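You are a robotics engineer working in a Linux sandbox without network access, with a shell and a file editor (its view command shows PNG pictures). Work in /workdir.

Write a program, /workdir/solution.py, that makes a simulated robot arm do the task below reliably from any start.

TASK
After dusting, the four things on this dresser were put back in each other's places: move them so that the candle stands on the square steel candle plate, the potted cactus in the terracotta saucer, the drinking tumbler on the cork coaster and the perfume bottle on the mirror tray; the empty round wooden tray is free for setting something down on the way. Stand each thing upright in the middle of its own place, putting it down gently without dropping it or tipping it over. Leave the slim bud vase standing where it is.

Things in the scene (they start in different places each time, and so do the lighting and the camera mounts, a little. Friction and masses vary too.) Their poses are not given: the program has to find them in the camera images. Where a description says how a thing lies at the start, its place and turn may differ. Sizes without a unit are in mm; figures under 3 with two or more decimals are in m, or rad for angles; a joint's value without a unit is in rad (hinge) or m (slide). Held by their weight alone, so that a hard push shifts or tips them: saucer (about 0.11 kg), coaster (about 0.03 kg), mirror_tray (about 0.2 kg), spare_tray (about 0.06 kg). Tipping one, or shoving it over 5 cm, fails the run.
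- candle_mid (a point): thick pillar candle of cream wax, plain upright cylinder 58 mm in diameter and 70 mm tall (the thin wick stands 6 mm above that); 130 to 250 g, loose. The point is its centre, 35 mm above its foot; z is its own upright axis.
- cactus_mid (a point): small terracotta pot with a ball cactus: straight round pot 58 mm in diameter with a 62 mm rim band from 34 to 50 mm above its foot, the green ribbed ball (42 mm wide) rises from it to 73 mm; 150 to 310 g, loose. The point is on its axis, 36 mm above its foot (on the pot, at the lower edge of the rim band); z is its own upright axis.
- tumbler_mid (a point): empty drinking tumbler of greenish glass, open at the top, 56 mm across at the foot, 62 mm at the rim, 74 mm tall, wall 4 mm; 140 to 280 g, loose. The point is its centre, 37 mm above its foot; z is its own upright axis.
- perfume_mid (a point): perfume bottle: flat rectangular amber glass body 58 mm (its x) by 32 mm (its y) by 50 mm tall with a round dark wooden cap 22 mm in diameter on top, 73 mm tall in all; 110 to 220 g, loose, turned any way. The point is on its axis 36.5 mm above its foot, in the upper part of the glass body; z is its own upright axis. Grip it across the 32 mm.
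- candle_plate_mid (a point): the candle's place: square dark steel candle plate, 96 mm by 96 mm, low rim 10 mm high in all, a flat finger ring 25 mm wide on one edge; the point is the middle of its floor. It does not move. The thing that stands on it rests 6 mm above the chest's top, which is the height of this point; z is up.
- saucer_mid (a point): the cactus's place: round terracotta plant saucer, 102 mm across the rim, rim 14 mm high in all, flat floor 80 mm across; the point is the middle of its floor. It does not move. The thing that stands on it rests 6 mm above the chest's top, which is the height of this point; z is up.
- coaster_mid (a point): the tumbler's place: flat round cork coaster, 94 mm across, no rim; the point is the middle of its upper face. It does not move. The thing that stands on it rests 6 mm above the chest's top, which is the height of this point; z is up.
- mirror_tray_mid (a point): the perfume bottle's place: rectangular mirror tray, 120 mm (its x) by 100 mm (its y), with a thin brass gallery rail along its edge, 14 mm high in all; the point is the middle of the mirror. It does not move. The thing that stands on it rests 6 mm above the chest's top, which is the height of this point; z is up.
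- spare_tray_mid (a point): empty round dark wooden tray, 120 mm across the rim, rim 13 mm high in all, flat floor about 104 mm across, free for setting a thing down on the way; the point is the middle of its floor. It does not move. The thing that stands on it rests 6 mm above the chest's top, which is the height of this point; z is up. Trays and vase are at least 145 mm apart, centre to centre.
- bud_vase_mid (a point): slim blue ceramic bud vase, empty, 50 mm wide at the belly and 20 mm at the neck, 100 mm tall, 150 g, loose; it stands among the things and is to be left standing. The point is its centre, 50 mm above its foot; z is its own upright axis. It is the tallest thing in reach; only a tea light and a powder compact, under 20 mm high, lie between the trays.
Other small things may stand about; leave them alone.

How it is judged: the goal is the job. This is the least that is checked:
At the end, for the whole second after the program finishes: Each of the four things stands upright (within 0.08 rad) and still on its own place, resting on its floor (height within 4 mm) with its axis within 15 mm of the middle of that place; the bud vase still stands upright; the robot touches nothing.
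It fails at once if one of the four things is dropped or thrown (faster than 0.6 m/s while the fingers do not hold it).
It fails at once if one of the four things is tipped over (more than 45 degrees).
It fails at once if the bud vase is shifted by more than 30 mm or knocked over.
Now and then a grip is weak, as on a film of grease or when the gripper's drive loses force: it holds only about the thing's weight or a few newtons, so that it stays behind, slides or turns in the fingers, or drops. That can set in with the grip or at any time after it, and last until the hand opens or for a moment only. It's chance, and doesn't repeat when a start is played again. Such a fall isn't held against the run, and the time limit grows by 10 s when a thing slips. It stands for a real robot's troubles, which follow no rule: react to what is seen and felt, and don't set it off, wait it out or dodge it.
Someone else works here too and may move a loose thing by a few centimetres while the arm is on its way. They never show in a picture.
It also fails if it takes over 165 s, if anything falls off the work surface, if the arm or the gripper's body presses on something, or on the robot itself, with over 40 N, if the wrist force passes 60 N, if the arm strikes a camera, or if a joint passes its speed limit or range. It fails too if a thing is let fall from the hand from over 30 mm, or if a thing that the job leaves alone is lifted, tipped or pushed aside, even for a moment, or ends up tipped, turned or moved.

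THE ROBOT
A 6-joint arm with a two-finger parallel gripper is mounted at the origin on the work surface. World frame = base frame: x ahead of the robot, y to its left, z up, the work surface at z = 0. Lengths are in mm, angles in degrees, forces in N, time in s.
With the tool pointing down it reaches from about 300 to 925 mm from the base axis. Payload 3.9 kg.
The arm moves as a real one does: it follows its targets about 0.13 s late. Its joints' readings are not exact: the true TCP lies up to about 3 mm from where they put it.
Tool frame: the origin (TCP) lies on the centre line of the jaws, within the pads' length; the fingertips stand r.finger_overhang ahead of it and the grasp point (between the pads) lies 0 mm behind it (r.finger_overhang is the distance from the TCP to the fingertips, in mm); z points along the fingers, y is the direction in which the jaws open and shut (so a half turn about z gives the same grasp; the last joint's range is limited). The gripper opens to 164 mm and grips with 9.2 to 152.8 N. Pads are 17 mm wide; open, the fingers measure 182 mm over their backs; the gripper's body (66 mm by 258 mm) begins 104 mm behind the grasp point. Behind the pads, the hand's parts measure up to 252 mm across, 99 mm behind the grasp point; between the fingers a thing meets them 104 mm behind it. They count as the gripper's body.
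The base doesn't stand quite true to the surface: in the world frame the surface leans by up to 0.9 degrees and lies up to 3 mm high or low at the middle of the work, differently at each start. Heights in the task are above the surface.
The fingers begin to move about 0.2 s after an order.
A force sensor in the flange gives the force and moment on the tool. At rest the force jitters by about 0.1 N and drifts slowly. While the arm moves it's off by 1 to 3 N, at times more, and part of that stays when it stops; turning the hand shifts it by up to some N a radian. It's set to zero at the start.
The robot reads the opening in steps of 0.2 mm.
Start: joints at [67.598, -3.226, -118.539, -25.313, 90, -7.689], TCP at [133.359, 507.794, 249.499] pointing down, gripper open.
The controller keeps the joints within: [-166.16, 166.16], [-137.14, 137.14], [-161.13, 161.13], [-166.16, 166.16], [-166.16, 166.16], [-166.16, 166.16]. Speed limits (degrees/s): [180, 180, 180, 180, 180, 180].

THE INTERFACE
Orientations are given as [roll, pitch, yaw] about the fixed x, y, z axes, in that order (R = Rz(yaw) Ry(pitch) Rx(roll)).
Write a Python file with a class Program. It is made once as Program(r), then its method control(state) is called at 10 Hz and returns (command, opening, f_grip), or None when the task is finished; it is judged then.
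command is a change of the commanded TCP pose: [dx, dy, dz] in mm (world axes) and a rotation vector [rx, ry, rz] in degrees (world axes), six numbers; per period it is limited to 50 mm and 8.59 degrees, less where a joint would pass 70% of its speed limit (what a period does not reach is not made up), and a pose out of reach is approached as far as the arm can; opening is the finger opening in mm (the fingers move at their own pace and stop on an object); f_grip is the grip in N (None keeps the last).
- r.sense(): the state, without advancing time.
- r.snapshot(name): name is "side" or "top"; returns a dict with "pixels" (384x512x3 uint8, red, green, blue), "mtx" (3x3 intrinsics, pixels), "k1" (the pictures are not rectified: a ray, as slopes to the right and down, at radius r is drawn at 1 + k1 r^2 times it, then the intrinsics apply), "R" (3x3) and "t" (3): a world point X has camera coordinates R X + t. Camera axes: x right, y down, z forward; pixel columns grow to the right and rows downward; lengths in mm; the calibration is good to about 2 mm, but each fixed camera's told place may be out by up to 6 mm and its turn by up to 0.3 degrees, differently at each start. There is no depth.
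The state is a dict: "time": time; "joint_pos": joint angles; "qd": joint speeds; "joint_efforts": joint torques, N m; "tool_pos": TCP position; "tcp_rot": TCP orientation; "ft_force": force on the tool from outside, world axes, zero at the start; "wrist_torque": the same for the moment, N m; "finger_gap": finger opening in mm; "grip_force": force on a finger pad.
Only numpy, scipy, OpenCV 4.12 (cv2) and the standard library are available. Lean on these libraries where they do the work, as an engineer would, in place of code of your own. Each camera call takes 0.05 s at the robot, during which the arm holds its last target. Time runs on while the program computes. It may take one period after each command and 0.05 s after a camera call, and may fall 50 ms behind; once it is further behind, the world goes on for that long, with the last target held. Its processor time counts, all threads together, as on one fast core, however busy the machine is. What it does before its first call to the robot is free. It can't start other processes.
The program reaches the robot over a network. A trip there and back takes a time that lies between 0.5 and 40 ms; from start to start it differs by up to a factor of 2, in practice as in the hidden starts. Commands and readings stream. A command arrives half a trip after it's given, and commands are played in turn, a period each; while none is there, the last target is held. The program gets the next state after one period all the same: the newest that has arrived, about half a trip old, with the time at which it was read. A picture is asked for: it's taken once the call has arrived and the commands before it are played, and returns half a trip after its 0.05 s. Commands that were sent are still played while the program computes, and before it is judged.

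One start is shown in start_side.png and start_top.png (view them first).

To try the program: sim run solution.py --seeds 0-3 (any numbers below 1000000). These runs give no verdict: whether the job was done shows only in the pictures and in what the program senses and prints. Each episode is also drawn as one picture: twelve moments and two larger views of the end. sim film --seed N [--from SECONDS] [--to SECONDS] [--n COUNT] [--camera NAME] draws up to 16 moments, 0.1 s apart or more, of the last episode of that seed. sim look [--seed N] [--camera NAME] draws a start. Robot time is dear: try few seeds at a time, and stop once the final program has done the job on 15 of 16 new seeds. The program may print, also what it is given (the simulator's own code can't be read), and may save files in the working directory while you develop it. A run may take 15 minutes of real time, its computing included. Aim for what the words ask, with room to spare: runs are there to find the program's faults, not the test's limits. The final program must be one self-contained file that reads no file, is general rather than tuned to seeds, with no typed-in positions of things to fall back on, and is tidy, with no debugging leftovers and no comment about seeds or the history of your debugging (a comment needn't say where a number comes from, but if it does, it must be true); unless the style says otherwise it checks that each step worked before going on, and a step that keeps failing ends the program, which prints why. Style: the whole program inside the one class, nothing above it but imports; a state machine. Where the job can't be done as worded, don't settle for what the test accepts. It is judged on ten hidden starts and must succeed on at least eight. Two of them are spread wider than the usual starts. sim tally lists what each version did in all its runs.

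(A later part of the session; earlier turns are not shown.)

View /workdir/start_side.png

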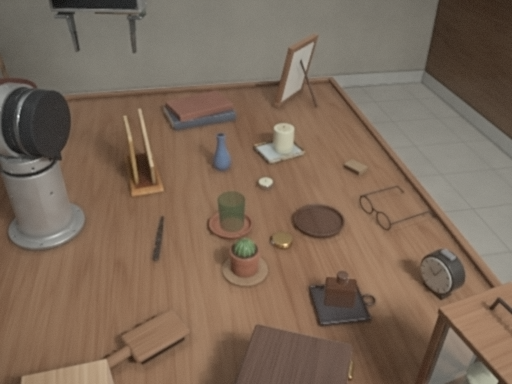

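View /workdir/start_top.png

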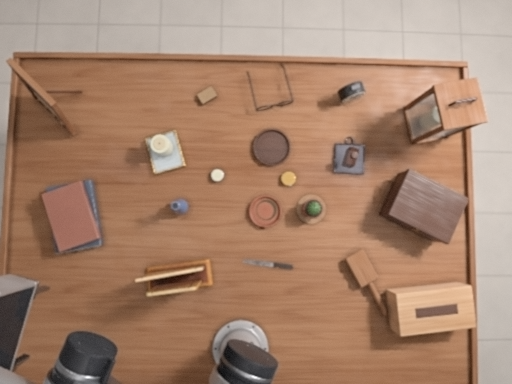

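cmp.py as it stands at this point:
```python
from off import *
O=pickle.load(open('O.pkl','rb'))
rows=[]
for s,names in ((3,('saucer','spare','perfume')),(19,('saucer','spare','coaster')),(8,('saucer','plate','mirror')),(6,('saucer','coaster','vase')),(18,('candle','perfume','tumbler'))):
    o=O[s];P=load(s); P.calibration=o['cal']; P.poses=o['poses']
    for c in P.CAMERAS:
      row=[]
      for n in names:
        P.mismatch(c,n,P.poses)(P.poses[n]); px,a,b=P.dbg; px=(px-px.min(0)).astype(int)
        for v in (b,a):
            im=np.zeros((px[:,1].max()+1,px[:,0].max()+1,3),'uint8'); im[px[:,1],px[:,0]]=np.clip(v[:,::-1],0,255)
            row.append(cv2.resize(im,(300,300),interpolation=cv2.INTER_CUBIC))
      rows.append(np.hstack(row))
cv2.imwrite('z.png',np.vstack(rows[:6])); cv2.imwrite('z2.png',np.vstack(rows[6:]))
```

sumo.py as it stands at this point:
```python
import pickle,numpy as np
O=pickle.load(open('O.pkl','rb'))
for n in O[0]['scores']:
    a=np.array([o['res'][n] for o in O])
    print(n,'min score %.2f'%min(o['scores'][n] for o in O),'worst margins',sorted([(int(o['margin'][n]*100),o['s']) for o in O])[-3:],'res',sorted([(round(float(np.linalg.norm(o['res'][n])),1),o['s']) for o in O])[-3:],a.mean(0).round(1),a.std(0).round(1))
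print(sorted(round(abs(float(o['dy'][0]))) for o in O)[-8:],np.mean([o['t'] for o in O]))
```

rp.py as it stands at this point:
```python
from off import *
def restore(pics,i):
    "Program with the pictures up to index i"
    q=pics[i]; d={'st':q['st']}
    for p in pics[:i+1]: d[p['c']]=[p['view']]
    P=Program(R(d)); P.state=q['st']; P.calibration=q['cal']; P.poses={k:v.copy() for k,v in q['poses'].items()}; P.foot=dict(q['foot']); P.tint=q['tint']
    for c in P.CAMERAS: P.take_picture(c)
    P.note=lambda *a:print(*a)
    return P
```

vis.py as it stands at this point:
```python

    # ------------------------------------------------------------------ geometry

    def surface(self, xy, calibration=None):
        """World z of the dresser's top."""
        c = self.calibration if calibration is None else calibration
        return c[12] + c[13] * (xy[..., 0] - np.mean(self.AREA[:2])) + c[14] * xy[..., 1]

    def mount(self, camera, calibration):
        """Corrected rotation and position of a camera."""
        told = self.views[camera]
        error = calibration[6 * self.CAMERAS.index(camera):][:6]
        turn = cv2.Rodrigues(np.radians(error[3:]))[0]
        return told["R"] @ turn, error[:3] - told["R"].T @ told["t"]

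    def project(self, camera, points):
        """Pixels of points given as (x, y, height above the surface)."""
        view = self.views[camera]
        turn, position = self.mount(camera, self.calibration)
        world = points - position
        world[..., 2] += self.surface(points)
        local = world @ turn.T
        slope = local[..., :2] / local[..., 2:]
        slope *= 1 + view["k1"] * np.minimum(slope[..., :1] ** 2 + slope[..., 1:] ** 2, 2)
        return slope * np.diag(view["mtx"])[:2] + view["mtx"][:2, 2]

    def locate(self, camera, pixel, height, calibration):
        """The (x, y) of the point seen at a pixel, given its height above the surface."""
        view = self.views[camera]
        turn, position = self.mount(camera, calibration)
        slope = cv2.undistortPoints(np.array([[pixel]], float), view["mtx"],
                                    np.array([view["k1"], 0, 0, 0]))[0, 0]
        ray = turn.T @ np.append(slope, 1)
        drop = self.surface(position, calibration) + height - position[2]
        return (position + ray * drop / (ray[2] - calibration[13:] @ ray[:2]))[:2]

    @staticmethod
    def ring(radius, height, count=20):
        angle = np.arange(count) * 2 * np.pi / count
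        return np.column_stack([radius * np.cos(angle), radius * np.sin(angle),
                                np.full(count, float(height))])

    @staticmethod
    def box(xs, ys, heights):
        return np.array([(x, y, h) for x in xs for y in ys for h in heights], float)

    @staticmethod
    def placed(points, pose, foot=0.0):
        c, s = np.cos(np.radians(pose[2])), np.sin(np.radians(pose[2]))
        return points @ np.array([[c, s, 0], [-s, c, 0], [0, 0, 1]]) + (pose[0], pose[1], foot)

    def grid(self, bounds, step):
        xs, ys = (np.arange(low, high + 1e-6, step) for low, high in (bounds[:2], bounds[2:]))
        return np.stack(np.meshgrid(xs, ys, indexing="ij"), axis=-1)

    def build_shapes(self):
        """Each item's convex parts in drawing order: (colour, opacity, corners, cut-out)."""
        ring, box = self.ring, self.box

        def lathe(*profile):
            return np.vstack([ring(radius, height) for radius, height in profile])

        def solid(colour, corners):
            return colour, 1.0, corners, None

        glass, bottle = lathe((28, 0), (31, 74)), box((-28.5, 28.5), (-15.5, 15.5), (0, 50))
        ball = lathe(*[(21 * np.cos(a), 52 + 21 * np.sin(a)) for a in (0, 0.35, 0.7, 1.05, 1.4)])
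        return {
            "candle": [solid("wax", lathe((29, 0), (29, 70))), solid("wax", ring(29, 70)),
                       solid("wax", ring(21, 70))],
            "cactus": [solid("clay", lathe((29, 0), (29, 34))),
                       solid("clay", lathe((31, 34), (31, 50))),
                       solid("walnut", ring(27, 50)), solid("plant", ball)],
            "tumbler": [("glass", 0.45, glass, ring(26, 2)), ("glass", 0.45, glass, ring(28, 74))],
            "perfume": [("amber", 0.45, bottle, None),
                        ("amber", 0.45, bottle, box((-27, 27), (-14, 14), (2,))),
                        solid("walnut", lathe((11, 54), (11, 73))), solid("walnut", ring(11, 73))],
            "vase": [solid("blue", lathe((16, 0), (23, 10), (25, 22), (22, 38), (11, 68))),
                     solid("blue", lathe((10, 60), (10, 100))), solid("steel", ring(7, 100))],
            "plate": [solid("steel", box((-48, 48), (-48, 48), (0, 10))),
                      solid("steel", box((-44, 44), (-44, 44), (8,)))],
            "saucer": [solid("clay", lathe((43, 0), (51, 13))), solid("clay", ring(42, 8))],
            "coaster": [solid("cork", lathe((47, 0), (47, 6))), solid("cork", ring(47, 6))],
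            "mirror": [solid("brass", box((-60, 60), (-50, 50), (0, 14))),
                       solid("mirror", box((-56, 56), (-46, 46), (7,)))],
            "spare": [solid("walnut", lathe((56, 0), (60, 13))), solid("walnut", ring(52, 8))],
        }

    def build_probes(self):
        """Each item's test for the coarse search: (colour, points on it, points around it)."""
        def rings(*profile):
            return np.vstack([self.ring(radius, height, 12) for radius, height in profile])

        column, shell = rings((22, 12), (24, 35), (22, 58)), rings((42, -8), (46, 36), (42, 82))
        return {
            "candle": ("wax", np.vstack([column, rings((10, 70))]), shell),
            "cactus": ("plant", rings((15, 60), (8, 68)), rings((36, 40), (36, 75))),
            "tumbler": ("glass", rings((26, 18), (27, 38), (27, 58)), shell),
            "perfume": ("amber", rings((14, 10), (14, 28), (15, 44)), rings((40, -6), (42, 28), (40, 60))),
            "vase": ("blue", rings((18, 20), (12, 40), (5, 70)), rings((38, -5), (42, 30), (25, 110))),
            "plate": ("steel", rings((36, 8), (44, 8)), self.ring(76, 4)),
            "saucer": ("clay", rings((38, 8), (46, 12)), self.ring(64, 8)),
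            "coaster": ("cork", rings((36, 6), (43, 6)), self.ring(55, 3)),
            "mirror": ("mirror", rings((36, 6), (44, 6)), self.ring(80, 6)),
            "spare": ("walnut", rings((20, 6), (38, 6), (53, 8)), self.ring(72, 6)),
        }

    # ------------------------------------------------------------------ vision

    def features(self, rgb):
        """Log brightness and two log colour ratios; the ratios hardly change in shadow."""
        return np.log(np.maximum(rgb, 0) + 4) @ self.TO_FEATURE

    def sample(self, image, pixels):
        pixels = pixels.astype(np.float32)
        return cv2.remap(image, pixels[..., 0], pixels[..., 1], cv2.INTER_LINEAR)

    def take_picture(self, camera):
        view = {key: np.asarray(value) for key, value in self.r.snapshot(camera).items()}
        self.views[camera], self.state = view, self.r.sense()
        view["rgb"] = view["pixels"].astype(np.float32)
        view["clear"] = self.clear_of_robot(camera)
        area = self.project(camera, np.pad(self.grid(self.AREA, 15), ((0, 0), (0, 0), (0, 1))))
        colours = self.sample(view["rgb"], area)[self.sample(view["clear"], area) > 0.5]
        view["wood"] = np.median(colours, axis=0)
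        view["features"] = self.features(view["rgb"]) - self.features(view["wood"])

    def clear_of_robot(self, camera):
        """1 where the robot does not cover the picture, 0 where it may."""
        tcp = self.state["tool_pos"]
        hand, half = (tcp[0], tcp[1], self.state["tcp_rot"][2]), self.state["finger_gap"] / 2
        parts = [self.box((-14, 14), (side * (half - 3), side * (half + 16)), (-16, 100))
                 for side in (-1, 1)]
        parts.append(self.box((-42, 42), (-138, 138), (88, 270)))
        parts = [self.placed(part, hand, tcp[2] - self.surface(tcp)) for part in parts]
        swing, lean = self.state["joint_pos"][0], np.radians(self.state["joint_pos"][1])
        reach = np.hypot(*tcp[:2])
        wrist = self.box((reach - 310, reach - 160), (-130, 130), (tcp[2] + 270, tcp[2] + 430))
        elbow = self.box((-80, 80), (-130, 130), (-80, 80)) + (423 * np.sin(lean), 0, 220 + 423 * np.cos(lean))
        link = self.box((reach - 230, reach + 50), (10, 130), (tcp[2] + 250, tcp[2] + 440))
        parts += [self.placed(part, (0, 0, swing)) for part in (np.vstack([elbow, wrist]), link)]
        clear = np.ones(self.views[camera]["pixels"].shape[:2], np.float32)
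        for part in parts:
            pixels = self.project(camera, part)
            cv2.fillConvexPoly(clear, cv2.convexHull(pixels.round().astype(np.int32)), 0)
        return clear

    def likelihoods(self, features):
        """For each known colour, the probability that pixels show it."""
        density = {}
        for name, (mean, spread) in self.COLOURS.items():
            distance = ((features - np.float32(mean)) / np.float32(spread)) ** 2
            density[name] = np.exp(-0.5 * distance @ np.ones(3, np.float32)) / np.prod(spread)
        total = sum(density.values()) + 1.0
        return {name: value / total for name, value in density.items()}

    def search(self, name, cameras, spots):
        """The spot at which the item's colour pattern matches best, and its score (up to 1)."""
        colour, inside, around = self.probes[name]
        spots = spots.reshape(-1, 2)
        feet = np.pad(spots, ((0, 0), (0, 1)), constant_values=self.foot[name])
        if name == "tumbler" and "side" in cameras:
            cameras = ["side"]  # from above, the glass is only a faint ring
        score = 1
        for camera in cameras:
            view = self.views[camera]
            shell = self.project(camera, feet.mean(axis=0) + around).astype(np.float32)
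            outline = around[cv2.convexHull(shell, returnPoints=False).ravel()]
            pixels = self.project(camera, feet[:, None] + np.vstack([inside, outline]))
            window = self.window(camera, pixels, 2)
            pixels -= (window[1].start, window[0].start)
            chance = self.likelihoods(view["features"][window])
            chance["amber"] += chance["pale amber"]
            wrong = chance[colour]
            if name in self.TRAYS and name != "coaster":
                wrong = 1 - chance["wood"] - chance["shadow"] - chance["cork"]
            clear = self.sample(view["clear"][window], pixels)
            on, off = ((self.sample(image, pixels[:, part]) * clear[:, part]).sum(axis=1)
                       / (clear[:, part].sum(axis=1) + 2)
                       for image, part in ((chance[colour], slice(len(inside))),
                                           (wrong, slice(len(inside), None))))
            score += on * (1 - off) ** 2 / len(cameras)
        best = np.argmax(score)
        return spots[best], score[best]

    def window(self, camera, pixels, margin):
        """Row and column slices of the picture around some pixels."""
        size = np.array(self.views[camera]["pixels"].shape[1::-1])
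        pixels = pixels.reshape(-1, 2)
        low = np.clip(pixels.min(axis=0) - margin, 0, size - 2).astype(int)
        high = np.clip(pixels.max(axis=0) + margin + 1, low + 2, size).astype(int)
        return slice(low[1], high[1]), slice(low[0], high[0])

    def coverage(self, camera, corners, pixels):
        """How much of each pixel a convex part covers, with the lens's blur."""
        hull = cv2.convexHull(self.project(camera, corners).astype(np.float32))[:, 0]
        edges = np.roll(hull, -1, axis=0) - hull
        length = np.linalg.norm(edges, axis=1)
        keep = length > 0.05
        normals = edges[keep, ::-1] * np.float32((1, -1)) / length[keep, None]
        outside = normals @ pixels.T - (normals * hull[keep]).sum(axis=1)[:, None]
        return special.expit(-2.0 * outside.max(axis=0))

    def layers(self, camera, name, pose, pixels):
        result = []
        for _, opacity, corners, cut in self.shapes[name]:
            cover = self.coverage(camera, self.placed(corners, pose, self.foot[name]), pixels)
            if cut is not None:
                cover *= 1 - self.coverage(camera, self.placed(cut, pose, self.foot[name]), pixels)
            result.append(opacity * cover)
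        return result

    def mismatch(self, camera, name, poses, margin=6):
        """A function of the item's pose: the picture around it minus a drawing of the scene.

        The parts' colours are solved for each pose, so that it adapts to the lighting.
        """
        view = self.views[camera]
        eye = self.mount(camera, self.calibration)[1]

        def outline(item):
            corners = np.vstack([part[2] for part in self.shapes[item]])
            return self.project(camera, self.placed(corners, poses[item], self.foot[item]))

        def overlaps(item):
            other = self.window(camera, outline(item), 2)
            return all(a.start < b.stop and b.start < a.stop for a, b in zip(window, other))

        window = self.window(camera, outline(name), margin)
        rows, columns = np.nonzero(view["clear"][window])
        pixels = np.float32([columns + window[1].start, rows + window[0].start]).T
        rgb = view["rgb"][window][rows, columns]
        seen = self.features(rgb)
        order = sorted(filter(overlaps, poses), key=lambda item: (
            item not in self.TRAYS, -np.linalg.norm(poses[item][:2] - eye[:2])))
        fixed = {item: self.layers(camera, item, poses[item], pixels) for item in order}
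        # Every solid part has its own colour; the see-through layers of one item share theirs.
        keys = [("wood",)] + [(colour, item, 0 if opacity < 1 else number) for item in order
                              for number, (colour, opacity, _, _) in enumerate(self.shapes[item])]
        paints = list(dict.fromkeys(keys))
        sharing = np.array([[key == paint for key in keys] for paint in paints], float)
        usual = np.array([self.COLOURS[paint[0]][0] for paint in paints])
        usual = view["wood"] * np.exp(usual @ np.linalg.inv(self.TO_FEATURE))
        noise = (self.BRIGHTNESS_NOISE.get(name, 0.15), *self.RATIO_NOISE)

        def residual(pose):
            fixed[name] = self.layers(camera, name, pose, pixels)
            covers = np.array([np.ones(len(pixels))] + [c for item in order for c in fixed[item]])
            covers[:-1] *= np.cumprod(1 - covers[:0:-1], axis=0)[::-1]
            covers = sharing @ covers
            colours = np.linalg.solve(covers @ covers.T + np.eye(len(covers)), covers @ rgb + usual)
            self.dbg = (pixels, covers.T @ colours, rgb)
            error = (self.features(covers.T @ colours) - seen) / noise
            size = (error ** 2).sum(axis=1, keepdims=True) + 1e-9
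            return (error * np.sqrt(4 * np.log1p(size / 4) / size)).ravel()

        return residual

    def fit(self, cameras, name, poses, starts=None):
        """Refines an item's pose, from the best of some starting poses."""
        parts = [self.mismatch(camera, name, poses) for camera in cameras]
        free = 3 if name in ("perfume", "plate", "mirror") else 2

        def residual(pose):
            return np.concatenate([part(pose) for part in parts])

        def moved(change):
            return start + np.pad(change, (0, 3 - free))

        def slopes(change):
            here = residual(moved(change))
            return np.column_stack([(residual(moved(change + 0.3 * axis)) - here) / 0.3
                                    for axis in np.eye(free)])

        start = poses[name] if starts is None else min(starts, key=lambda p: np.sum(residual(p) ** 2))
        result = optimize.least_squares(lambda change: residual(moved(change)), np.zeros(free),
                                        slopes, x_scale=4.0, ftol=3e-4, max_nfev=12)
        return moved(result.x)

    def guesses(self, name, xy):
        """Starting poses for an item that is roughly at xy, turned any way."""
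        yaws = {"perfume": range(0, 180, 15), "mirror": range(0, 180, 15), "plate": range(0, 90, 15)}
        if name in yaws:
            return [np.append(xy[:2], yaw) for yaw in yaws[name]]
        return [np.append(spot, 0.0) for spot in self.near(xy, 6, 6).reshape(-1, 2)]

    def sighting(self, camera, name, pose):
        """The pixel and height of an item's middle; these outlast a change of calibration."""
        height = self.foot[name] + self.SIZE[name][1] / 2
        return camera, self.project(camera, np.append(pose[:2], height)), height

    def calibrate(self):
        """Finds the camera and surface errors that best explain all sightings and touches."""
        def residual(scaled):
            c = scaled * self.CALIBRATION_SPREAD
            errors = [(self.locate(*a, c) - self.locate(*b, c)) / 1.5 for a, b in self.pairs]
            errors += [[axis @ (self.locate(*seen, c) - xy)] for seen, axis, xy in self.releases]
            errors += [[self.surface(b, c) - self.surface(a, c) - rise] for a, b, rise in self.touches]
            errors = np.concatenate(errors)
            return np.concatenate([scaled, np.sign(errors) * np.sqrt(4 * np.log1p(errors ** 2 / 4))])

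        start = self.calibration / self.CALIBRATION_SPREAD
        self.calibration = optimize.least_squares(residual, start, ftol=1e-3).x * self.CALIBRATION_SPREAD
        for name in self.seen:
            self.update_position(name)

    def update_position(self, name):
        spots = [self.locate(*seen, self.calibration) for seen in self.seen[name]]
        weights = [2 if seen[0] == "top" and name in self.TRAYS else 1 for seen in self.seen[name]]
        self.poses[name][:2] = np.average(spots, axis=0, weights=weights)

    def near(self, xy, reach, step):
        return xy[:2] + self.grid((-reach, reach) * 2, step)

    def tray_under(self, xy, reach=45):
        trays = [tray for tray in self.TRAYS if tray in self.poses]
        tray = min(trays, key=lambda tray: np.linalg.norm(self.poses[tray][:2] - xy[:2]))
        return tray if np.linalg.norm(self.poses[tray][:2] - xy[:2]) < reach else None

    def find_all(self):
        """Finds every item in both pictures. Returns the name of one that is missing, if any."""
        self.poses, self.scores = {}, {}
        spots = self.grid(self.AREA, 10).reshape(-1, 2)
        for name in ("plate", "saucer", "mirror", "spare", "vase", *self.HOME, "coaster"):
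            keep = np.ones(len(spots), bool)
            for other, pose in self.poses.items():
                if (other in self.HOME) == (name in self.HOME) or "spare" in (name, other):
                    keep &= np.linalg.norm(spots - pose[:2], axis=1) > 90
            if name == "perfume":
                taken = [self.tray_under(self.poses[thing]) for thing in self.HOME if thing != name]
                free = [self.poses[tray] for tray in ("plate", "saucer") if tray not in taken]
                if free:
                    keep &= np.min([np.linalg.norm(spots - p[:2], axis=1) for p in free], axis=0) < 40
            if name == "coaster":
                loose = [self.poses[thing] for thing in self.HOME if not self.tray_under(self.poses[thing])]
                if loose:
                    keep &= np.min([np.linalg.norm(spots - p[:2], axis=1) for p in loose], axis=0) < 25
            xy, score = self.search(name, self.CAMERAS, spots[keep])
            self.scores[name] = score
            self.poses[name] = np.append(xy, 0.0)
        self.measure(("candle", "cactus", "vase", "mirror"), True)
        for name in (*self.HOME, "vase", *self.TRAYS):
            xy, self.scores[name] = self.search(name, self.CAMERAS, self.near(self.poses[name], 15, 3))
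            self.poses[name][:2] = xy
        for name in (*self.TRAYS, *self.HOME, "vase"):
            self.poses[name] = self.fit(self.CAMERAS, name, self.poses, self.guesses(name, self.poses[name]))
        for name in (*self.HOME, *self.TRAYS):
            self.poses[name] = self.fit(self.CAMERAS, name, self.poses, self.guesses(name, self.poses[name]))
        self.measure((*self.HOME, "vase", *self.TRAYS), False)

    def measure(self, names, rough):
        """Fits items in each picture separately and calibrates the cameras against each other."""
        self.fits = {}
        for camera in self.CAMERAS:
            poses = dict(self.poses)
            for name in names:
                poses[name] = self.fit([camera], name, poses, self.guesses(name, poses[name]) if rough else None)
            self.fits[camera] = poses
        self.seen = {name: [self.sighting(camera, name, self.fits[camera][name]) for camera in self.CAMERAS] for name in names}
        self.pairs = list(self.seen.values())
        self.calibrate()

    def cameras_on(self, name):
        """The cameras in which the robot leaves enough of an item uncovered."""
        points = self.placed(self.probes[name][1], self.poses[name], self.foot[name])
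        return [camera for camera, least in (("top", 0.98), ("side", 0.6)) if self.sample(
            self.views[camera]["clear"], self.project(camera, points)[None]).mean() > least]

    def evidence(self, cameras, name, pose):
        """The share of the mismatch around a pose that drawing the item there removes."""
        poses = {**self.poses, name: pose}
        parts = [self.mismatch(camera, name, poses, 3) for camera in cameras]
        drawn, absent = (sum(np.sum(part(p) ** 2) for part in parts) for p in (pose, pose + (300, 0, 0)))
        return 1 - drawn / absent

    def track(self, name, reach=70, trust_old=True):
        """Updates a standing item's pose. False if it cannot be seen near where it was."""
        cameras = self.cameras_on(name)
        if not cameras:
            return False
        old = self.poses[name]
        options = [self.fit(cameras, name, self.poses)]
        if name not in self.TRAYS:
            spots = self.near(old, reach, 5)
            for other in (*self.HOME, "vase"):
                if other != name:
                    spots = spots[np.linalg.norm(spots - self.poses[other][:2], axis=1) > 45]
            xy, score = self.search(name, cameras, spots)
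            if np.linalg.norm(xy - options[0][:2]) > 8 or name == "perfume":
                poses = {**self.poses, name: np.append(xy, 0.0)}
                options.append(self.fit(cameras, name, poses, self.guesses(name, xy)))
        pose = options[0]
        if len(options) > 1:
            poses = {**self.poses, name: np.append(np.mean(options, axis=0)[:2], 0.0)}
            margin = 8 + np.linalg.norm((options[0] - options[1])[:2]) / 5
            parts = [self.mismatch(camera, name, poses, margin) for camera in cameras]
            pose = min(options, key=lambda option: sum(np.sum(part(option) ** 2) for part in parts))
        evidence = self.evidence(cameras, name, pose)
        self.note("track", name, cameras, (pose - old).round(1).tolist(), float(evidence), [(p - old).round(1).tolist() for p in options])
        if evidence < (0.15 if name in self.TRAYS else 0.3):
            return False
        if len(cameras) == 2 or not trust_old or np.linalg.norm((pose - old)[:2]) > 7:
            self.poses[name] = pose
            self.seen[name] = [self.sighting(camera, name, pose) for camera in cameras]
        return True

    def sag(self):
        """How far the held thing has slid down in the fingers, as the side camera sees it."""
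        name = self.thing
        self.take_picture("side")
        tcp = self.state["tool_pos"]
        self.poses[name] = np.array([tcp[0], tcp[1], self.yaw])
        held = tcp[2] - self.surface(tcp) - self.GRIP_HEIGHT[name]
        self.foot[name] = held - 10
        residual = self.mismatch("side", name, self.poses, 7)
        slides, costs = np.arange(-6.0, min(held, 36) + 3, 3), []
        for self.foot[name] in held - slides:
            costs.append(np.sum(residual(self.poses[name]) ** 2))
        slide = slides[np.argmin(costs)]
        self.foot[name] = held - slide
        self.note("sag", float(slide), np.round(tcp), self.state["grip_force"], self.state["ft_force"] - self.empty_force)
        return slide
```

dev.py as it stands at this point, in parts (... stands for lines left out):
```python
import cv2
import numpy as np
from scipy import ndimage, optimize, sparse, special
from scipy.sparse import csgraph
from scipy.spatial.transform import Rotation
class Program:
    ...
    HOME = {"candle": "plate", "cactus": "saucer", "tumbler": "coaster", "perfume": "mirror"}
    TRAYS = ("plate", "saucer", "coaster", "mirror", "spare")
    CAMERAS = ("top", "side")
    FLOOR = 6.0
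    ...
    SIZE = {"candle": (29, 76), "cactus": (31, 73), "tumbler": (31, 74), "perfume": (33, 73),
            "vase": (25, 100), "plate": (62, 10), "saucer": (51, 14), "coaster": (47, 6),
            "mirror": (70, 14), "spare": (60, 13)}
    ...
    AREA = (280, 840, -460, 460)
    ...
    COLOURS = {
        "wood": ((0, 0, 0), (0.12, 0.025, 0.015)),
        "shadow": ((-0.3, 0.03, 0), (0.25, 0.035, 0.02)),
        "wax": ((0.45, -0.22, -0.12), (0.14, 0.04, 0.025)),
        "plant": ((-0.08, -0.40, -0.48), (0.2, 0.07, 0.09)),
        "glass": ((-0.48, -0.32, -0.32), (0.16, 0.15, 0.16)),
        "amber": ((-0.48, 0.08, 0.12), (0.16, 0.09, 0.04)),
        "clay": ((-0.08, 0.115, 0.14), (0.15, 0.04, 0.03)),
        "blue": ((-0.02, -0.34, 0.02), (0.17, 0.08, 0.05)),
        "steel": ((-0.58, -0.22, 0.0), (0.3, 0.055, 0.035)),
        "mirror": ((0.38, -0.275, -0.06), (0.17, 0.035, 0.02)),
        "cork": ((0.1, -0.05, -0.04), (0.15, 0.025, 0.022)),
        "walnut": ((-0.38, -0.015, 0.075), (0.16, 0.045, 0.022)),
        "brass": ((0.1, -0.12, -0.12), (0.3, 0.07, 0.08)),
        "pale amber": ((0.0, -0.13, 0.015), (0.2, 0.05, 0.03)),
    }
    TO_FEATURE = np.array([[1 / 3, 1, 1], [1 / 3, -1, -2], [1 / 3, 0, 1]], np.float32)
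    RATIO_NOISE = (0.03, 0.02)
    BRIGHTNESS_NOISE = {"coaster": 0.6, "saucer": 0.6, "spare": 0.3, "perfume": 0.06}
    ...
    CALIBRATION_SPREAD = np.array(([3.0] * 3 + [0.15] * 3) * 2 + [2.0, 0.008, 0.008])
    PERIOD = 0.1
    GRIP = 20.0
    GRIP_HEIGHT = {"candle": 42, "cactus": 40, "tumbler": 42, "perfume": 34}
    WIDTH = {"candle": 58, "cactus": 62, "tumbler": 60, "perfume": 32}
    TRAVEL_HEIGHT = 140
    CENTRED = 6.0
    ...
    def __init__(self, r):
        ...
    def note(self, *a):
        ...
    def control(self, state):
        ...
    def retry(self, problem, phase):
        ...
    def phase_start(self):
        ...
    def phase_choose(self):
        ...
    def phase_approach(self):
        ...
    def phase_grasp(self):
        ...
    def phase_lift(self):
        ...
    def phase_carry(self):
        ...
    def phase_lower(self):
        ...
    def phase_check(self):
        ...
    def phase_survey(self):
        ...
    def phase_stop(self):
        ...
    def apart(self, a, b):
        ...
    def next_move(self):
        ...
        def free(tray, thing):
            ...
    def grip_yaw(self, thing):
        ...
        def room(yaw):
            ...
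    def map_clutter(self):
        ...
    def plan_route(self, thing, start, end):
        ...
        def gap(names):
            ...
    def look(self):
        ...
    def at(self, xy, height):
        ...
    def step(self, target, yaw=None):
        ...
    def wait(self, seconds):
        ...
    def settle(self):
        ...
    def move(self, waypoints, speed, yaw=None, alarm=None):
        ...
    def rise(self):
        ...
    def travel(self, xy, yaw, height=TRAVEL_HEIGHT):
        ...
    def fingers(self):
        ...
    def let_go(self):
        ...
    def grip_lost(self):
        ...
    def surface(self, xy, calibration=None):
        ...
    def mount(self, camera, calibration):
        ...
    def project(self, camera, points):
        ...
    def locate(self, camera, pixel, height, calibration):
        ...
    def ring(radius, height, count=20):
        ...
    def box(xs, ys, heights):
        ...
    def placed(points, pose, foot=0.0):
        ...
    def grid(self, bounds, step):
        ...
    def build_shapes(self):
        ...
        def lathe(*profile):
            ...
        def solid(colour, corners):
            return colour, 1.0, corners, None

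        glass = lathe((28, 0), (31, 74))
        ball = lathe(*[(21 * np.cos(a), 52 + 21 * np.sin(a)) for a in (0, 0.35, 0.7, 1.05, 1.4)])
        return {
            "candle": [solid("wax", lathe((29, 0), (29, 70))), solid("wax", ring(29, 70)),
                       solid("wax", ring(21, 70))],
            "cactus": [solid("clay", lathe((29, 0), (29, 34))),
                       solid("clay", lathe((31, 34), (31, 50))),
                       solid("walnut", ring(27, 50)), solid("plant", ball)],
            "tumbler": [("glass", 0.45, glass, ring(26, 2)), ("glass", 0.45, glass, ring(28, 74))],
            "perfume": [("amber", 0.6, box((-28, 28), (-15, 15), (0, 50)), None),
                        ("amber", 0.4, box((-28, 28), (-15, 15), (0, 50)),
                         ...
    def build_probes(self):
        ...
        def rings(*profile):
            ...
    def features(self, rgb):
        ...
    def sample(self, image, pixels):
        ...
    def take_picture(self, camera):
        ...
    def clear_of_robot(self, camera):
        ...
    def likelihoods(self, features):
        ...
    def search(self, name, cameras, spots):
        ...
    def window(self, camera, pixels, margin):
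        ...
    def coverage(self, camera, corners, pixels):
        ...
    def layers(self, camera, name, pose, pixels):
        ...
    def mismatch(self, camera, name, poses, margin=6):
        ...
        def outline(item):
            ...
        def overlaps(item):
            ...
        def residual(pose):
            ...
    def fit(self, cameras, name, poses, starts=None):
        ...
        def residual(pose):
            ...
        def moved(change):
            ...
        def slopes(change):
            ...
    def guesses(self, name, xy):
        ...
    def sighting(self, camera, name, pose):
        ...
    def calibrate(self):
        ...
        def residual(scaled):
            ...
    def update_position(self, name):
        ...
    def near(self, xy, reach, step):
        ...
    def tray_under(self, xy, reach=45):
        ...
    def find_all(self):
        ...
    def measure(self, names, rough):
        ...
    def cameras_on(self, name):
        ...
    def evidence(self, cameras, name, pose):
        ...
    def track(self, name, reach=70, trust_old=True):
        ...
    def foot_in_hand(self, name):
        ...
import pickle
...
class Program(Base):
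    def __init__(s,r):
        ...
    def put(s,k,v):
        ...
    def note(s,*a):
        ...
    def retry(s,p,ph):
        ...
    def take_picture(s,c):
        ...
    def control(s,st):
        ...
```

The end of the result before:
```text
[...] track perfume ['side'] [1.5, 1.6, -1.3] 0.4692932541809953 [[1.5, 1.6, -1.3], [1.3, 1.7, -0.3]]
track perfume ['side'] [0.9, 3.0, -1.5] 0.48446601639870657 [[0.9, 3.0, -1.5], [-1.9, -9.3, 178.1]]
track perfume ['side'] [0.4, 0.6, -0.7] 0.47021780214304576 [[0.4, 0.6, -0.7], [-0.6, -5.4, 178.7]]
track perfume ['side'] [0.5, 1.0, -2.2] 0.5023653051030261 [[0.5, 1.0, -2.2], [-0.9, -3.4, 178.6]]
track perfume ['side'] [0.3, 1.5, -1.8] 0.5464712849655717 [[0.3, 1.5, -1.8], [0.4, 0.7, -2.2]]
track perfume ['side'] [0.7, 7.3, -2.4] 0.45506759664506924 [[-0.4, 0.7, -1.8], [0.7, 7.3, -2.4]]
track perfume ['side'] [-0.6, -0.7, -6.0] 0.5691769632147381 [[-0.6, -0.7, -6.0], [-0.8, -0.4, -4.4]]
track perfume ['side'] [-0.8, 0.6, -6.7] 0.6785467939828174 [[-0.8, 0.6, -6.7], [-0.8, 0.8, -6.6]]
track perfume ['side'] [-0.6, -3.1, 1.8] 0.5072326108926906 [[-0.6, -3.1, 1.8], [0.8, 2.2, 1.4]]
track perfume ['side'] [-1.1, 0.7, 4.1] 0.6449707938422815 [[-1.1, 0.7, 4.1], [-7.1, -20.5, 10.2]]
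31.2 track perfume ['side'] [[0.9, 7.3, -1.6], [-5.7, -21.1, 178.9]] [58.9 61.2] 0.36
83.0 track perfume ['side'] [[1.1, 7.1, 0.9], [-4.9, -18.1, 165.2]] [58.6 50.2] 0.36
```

```bash
cd /workdir; sed -i 's/^for s,names in .*/for s,names in [(s,("perfume",)) for s in map(int,sys.argv[1:])]:/; s/^cv2.imwrite.*/cv2.imwrite("z.png",np.hstack([np.vstack(rows[i:i+6]) for i in range(0,len(rows),6)]))/' cmp.py; python3 cmp.py 54 1 36 0 41 8 3 24 31
```

View /workdir/z.png

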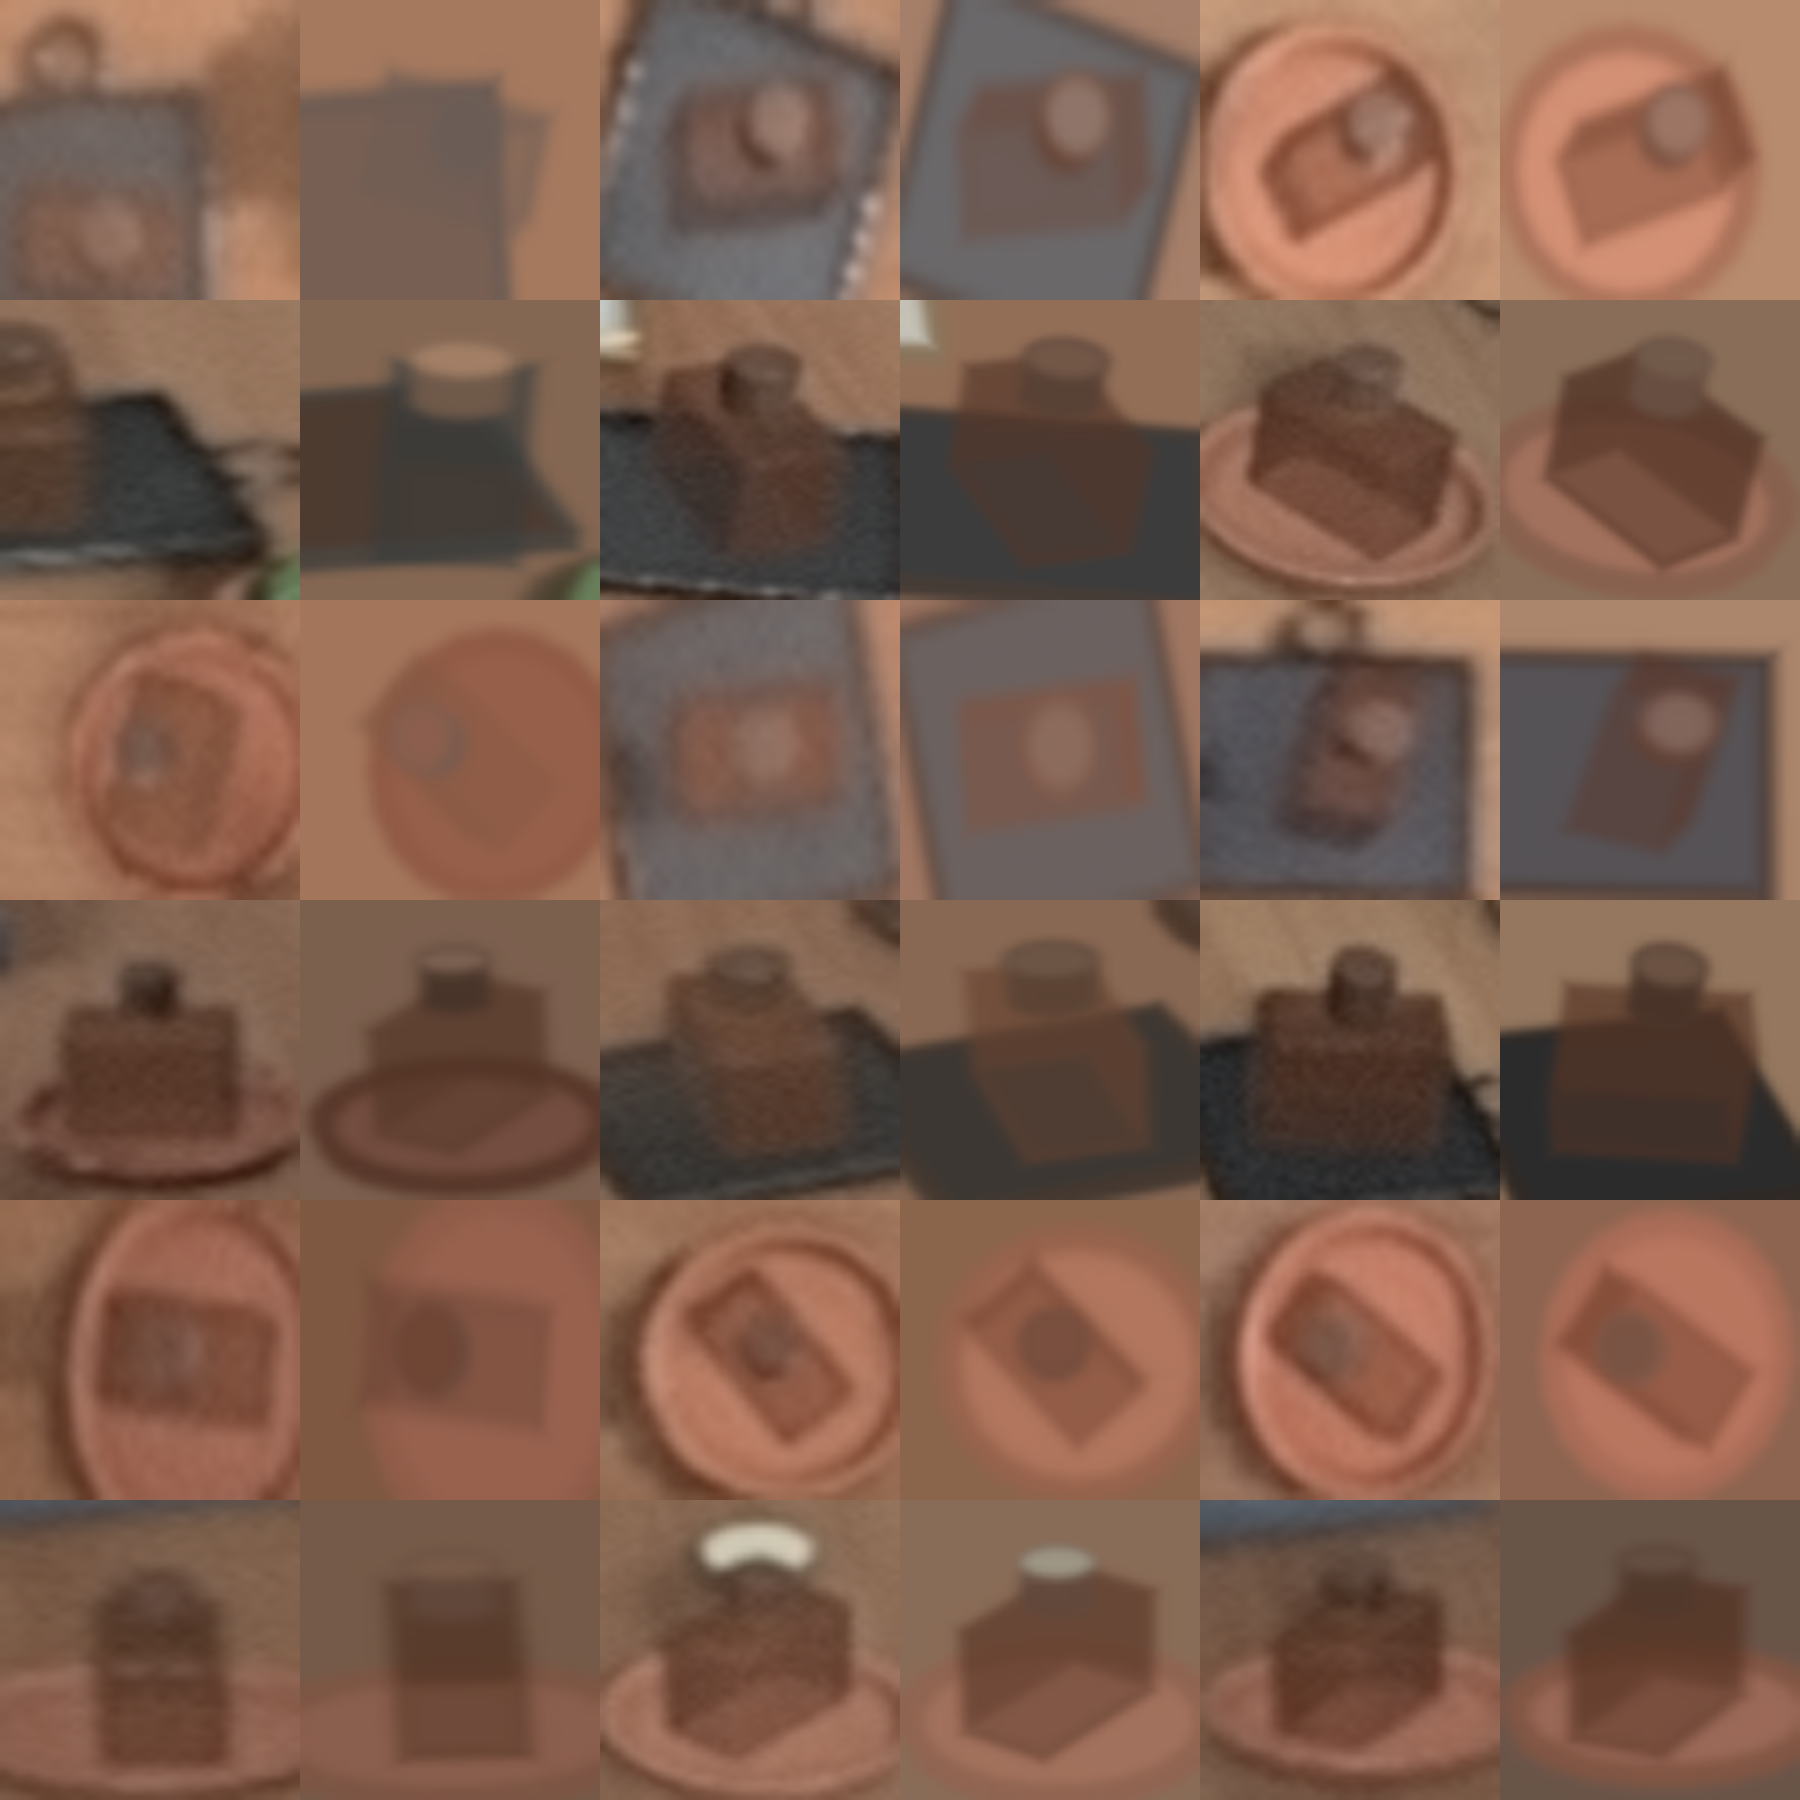

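```bash
cd /workdir; python3 - <<'E'
s=open('vis.py').read()
s=s.replace('''            chance["amber"] += chance["pale amber"]
''','')
s=s.replace('''    def likelihoods(self, camera, window):''','''    def likelihoods(self, camera, window):''')
s=s.replace("np.eye(len(covers)), covers @ rgb + usual)","np.diag(trust), covers @ rgb + trust[:, None] * usual)")
s=s.replace("        noise = (self.BRIGHT","        trust = np.array([self.COLOUR_TRUST.get(paint[0], 1.0) for paint in paints])\n        noise = (self.BRIGHT")
s=s.replace("np.array([self.COLOURS[paint[0]][0] for paint in paints])","np.array([self.PAINTS.get(paint[0]) or self.COLOURS[paint[0]][0] for paint in paints])")
s=s.replace("self.dbg = (pixels, covers.T @ colours, rgb)","self.dbg = (pixels, covers.T @ colours, rgb); self.dbg2 = (paints, self.features(colours) - self.features(view['wood']))")
a=s.index('            "perfume": [("amber"'); b=s.index('            "vase": [solid')
s=s[:a]+'''            "perfume": [("dye", 0.55, bottle, None),
                        ("dye", 0.4, bottle, box((-26, 26), (-13, 13), (2,))),
                        solid("cap", lathe((11, 54), (11, 73))), solid("cap", ring(11, 73))],
'''+s[b:]
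s=s.replace("box((-28.5, 28.5), (-15.5, 15.5), (0, 50))","box((-28, 28), (-15, 15), (0, 50))")
open('vis.py','w').write(s)
E
sed -i '/pale amber/d' col.txt; sed -i 's/^    RATIO_NOISE.*/&\n    PAINTS = {"dye": (-0.7, 0.25, 0.2), "cap": (-0.5, 0.0, 0.06)}\n    COLOUR_TRUST = {"dye": 20.0, "cap": 10.0}/' head.py
python3 off.py >off.log; python3 sumo.py | tail -3
cat > tune.py <<'E'
from rp import *
O=pickle.load(open('O.pkl','rb'))
PS=[]
for o in O:
    P=load(o['s']); P.calibration=o['cal']; P.poses=o['poses']; P.measure_tint(); PS.append(P)
M=[]
for s in (1,2,3,4):
  log,pics,txt=pickle.load(open(f'runs/s{s}.pkl','rb'))
  P=restore(pics,len(pics)-1); M.append(P)
def setp(P,p):
    b=P.box((-p['L'],p['L']),(-p['W'],p['W']),(0,p['H'])); lathe=lambda *pr:np.vstack([P.ring(*x) for x in pr])
    sh=[('dye',p['a1'],b,None),('dye',p['a2'],b,P.box((-p['L']+2,p['L']-2),(-p['W']+2,p['W']-2),(2,)))]
    if p['top']: sh.append(('sheen',p['top'],P.box((-p['L'],p['L']),(-p['W'],p['W']),(p['H'],)),None))
    P.shapes['perfume']=sh+[('cap',1.,lathe((p['cr'],p['c0']),(p['cr'],73)),None),('cap',1.,P.ring(p['cr'],73),None)]
    P.BRIGHTNESS_NOISE={**P.BRIGHTNESS_NOISE,'perfume':p['bn']}
    P.COLOUR_TRUST={'dye':p['td'],'cap':p['tc'],'sheen':p['td']}; P.PAINTS={**P.PAINTS,'sheen':(-.5,.1,.12)}
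def ev(p):
    d=[];bad=0;cols={}
    rng=np.random.default_rng(0)
    for P in PS+M*3:
        setp(P,p); t=P.poses['perfume']; r=[]
        for c in P.CAMERAS:
            q=t+rng.uniform(-1,1,3)*(3,7,8)
            r.append(P.fit([c],'perfume',{**P.poses,'perfume':q}))
            for k,v in zip(*P.dbg2):
                if 'perfume' in k: cols.setdefault((c,)+k,[]).append(v)
        d.append(r[0]-r[1])
    d=np.array(d); return np.sqrt((np.minimum(abs(d),15)**2).mean(0)),np.abs(d).max(0),d.mean(0),{k:np.median(v,0).round(2).tolist() for k,v in cols.items()}
base=dict(L=28,W=15,H=50,a1=.55,a2=.4,top=0,cr=11,c0=54,bn=.06,td=20.,tc=10.)
base.update(eval(sys.argv[1]))
V=[{}]+[{k:v} for k,vs in eval(sys.argv[2]).items() for v in vs]
for v,r in zip(V,Pool(4).map(ev,[{**base,**v} for v in V])): print(v,*r[:3],r[3] if not v else '')
E
python3 tune.py "{}" "dict(L=[27,29],W=[14,16],H=[47,52],a1=[.45,.7,.8],a2=[.25,.55],top=[.3],cr=[10],c0=[50,58],bn=[.04,.1,.15],td=[1.,200.],tc=[1.,50.])"
```

```text
perfume min score 0.12 worst margins [(72, 55), (74, 1), (84, 31)] res [(4.8, 1), (6.2, 8), (10.7, 36)] [ 0.2 -0.7] [0.7 2.2]
coaster min score 0.16 worst margins [(0, 54), (0, 55), (78, 23)] res [(5.1, 1), (5.5, 2), (10.0, 17)] [0.3 1.8] [1.3 1.8]
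[5, 6, 7, 7, 7, 8, 8, 8] 4.2708376145892855
{} [0.9 2.8 3.8] [2.9 8.  9.2] [ 0.1 -1.5 -0.5] {('top', 'dye', 'perfume', 0): [-0.63, 0.17, 0.16], ('top', 'cap', 'perfume', 2): [-0.41, -0.0, 0.08], ('top', 'cap', 'perfume', 3): [-0.27, -0.03, 0.09], ('side', 'dye', 'perfume', 0): [-0.66, 0.19, 0.12], ('side', 'cap', 'perfume', 2): [-0.43, 0.04, 0.06], ('side', 'cap', 'perfume', 3): [-0.27, -0.0, 0.04]}
{'L': 27} [0.9 2.4 3.8] [ 2.8  6.4 10.8] [ 0.1 -1.3 -0.8] 
{'L': 29} [0.9 3.  5. ] [ 3.2  9.1 13.8] [ 0.1 -1.7 -0.4] 
{'W': 14} [0.9 2.6 3. ] [2.6 7.4 7.1] [ 0.1 -1.4 -0.2] 
{'W': 16} [1.  3.1 5.7] [ 3.7  8.8 14.8] [ 0.  -1.6 -0.6] 
{'H': 47} [0.8 3.3 2.8] [2.5 7.8 7.8] [-0.  -2.9 -0.2] 
{'H': 52} [1.  3.1 4.5] [ 2.9  8.  11.9] [ 0.1 -0.8 -0.6] 
{'a1': 0.45} [0.9 2.3 3.9] [ 3.1  7.9 10.5] [ 0.1 -0.9 -0.5] 
{'a1': 0.7} [1.  3.5 3.7] [2.9 8.9 9.3] [ 0.  -2.  -0.7] 
{'a1': 0.8} [1.1 4.  3.7] [ 3.1 10.   9.4] [-0.  -2.1 -0.8] 
{'a2': 0.25} [0.9 2.8 3.4] [2.7 8.3 8.7] [ 0.  -1.8 -0.4] 
{'a2': 0.55} [1.  3.  4.3] [ 3.3  8.2 10.7] [ 0.1 -1.2 -0.5] 
{'top': 0.3} [0.9 3.  3.8] [ 2.8  8.9 10.1] [-0.  -1.5 -0.5] 
{'cr': 10} [0.9 2.7 3.7] [2.8 6.6 8.8] [ 0.1 -1.4 -0.5] 
{'c0': 50} [0.9 2.8 3.8] [2.6 7.7 9. ] [ 0.  -1.5 -0.5] 
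{'c0': 58} [0.9 2.9 3.7] [2.8 8.6 9.1] [ 0.  -1.6 -0.5] 
{'bn': 0.04} [0.9 2.8 3.8] [2.8 5.9 9.5] [ 0.1 -1.5 -0.4] 
{'bn': 0.1} [1.1 3.2 3.8] [ 3.4 10.4 10. ] [ 0.1 -1.4 -0.6] 
{'bn': 0.15} [1.2 3.7 3.9] [ 3.6 11.3 11. ] [ 0.1 -1.2 -0.6] 
{'td': 1.0} [1.  2.8 3.7] [3.  7.7 8.8] [ 0.  -1.4 -0.5] 
{'td': 200.0} [0.8 3.  4. ] [ 3.   9.3 10.3] [ 0.1 -1.8 -0.7] 
{'tc': 1.0} [1.  3.  3.7] [2.9 9.4 9.4] [-0.1 -1.7 -0.5] 
{'tc': 50.0} [0.9 2.6 3.7] [2.8 5.7 9.2] [ 0.1 -1.3 -0.6]
```

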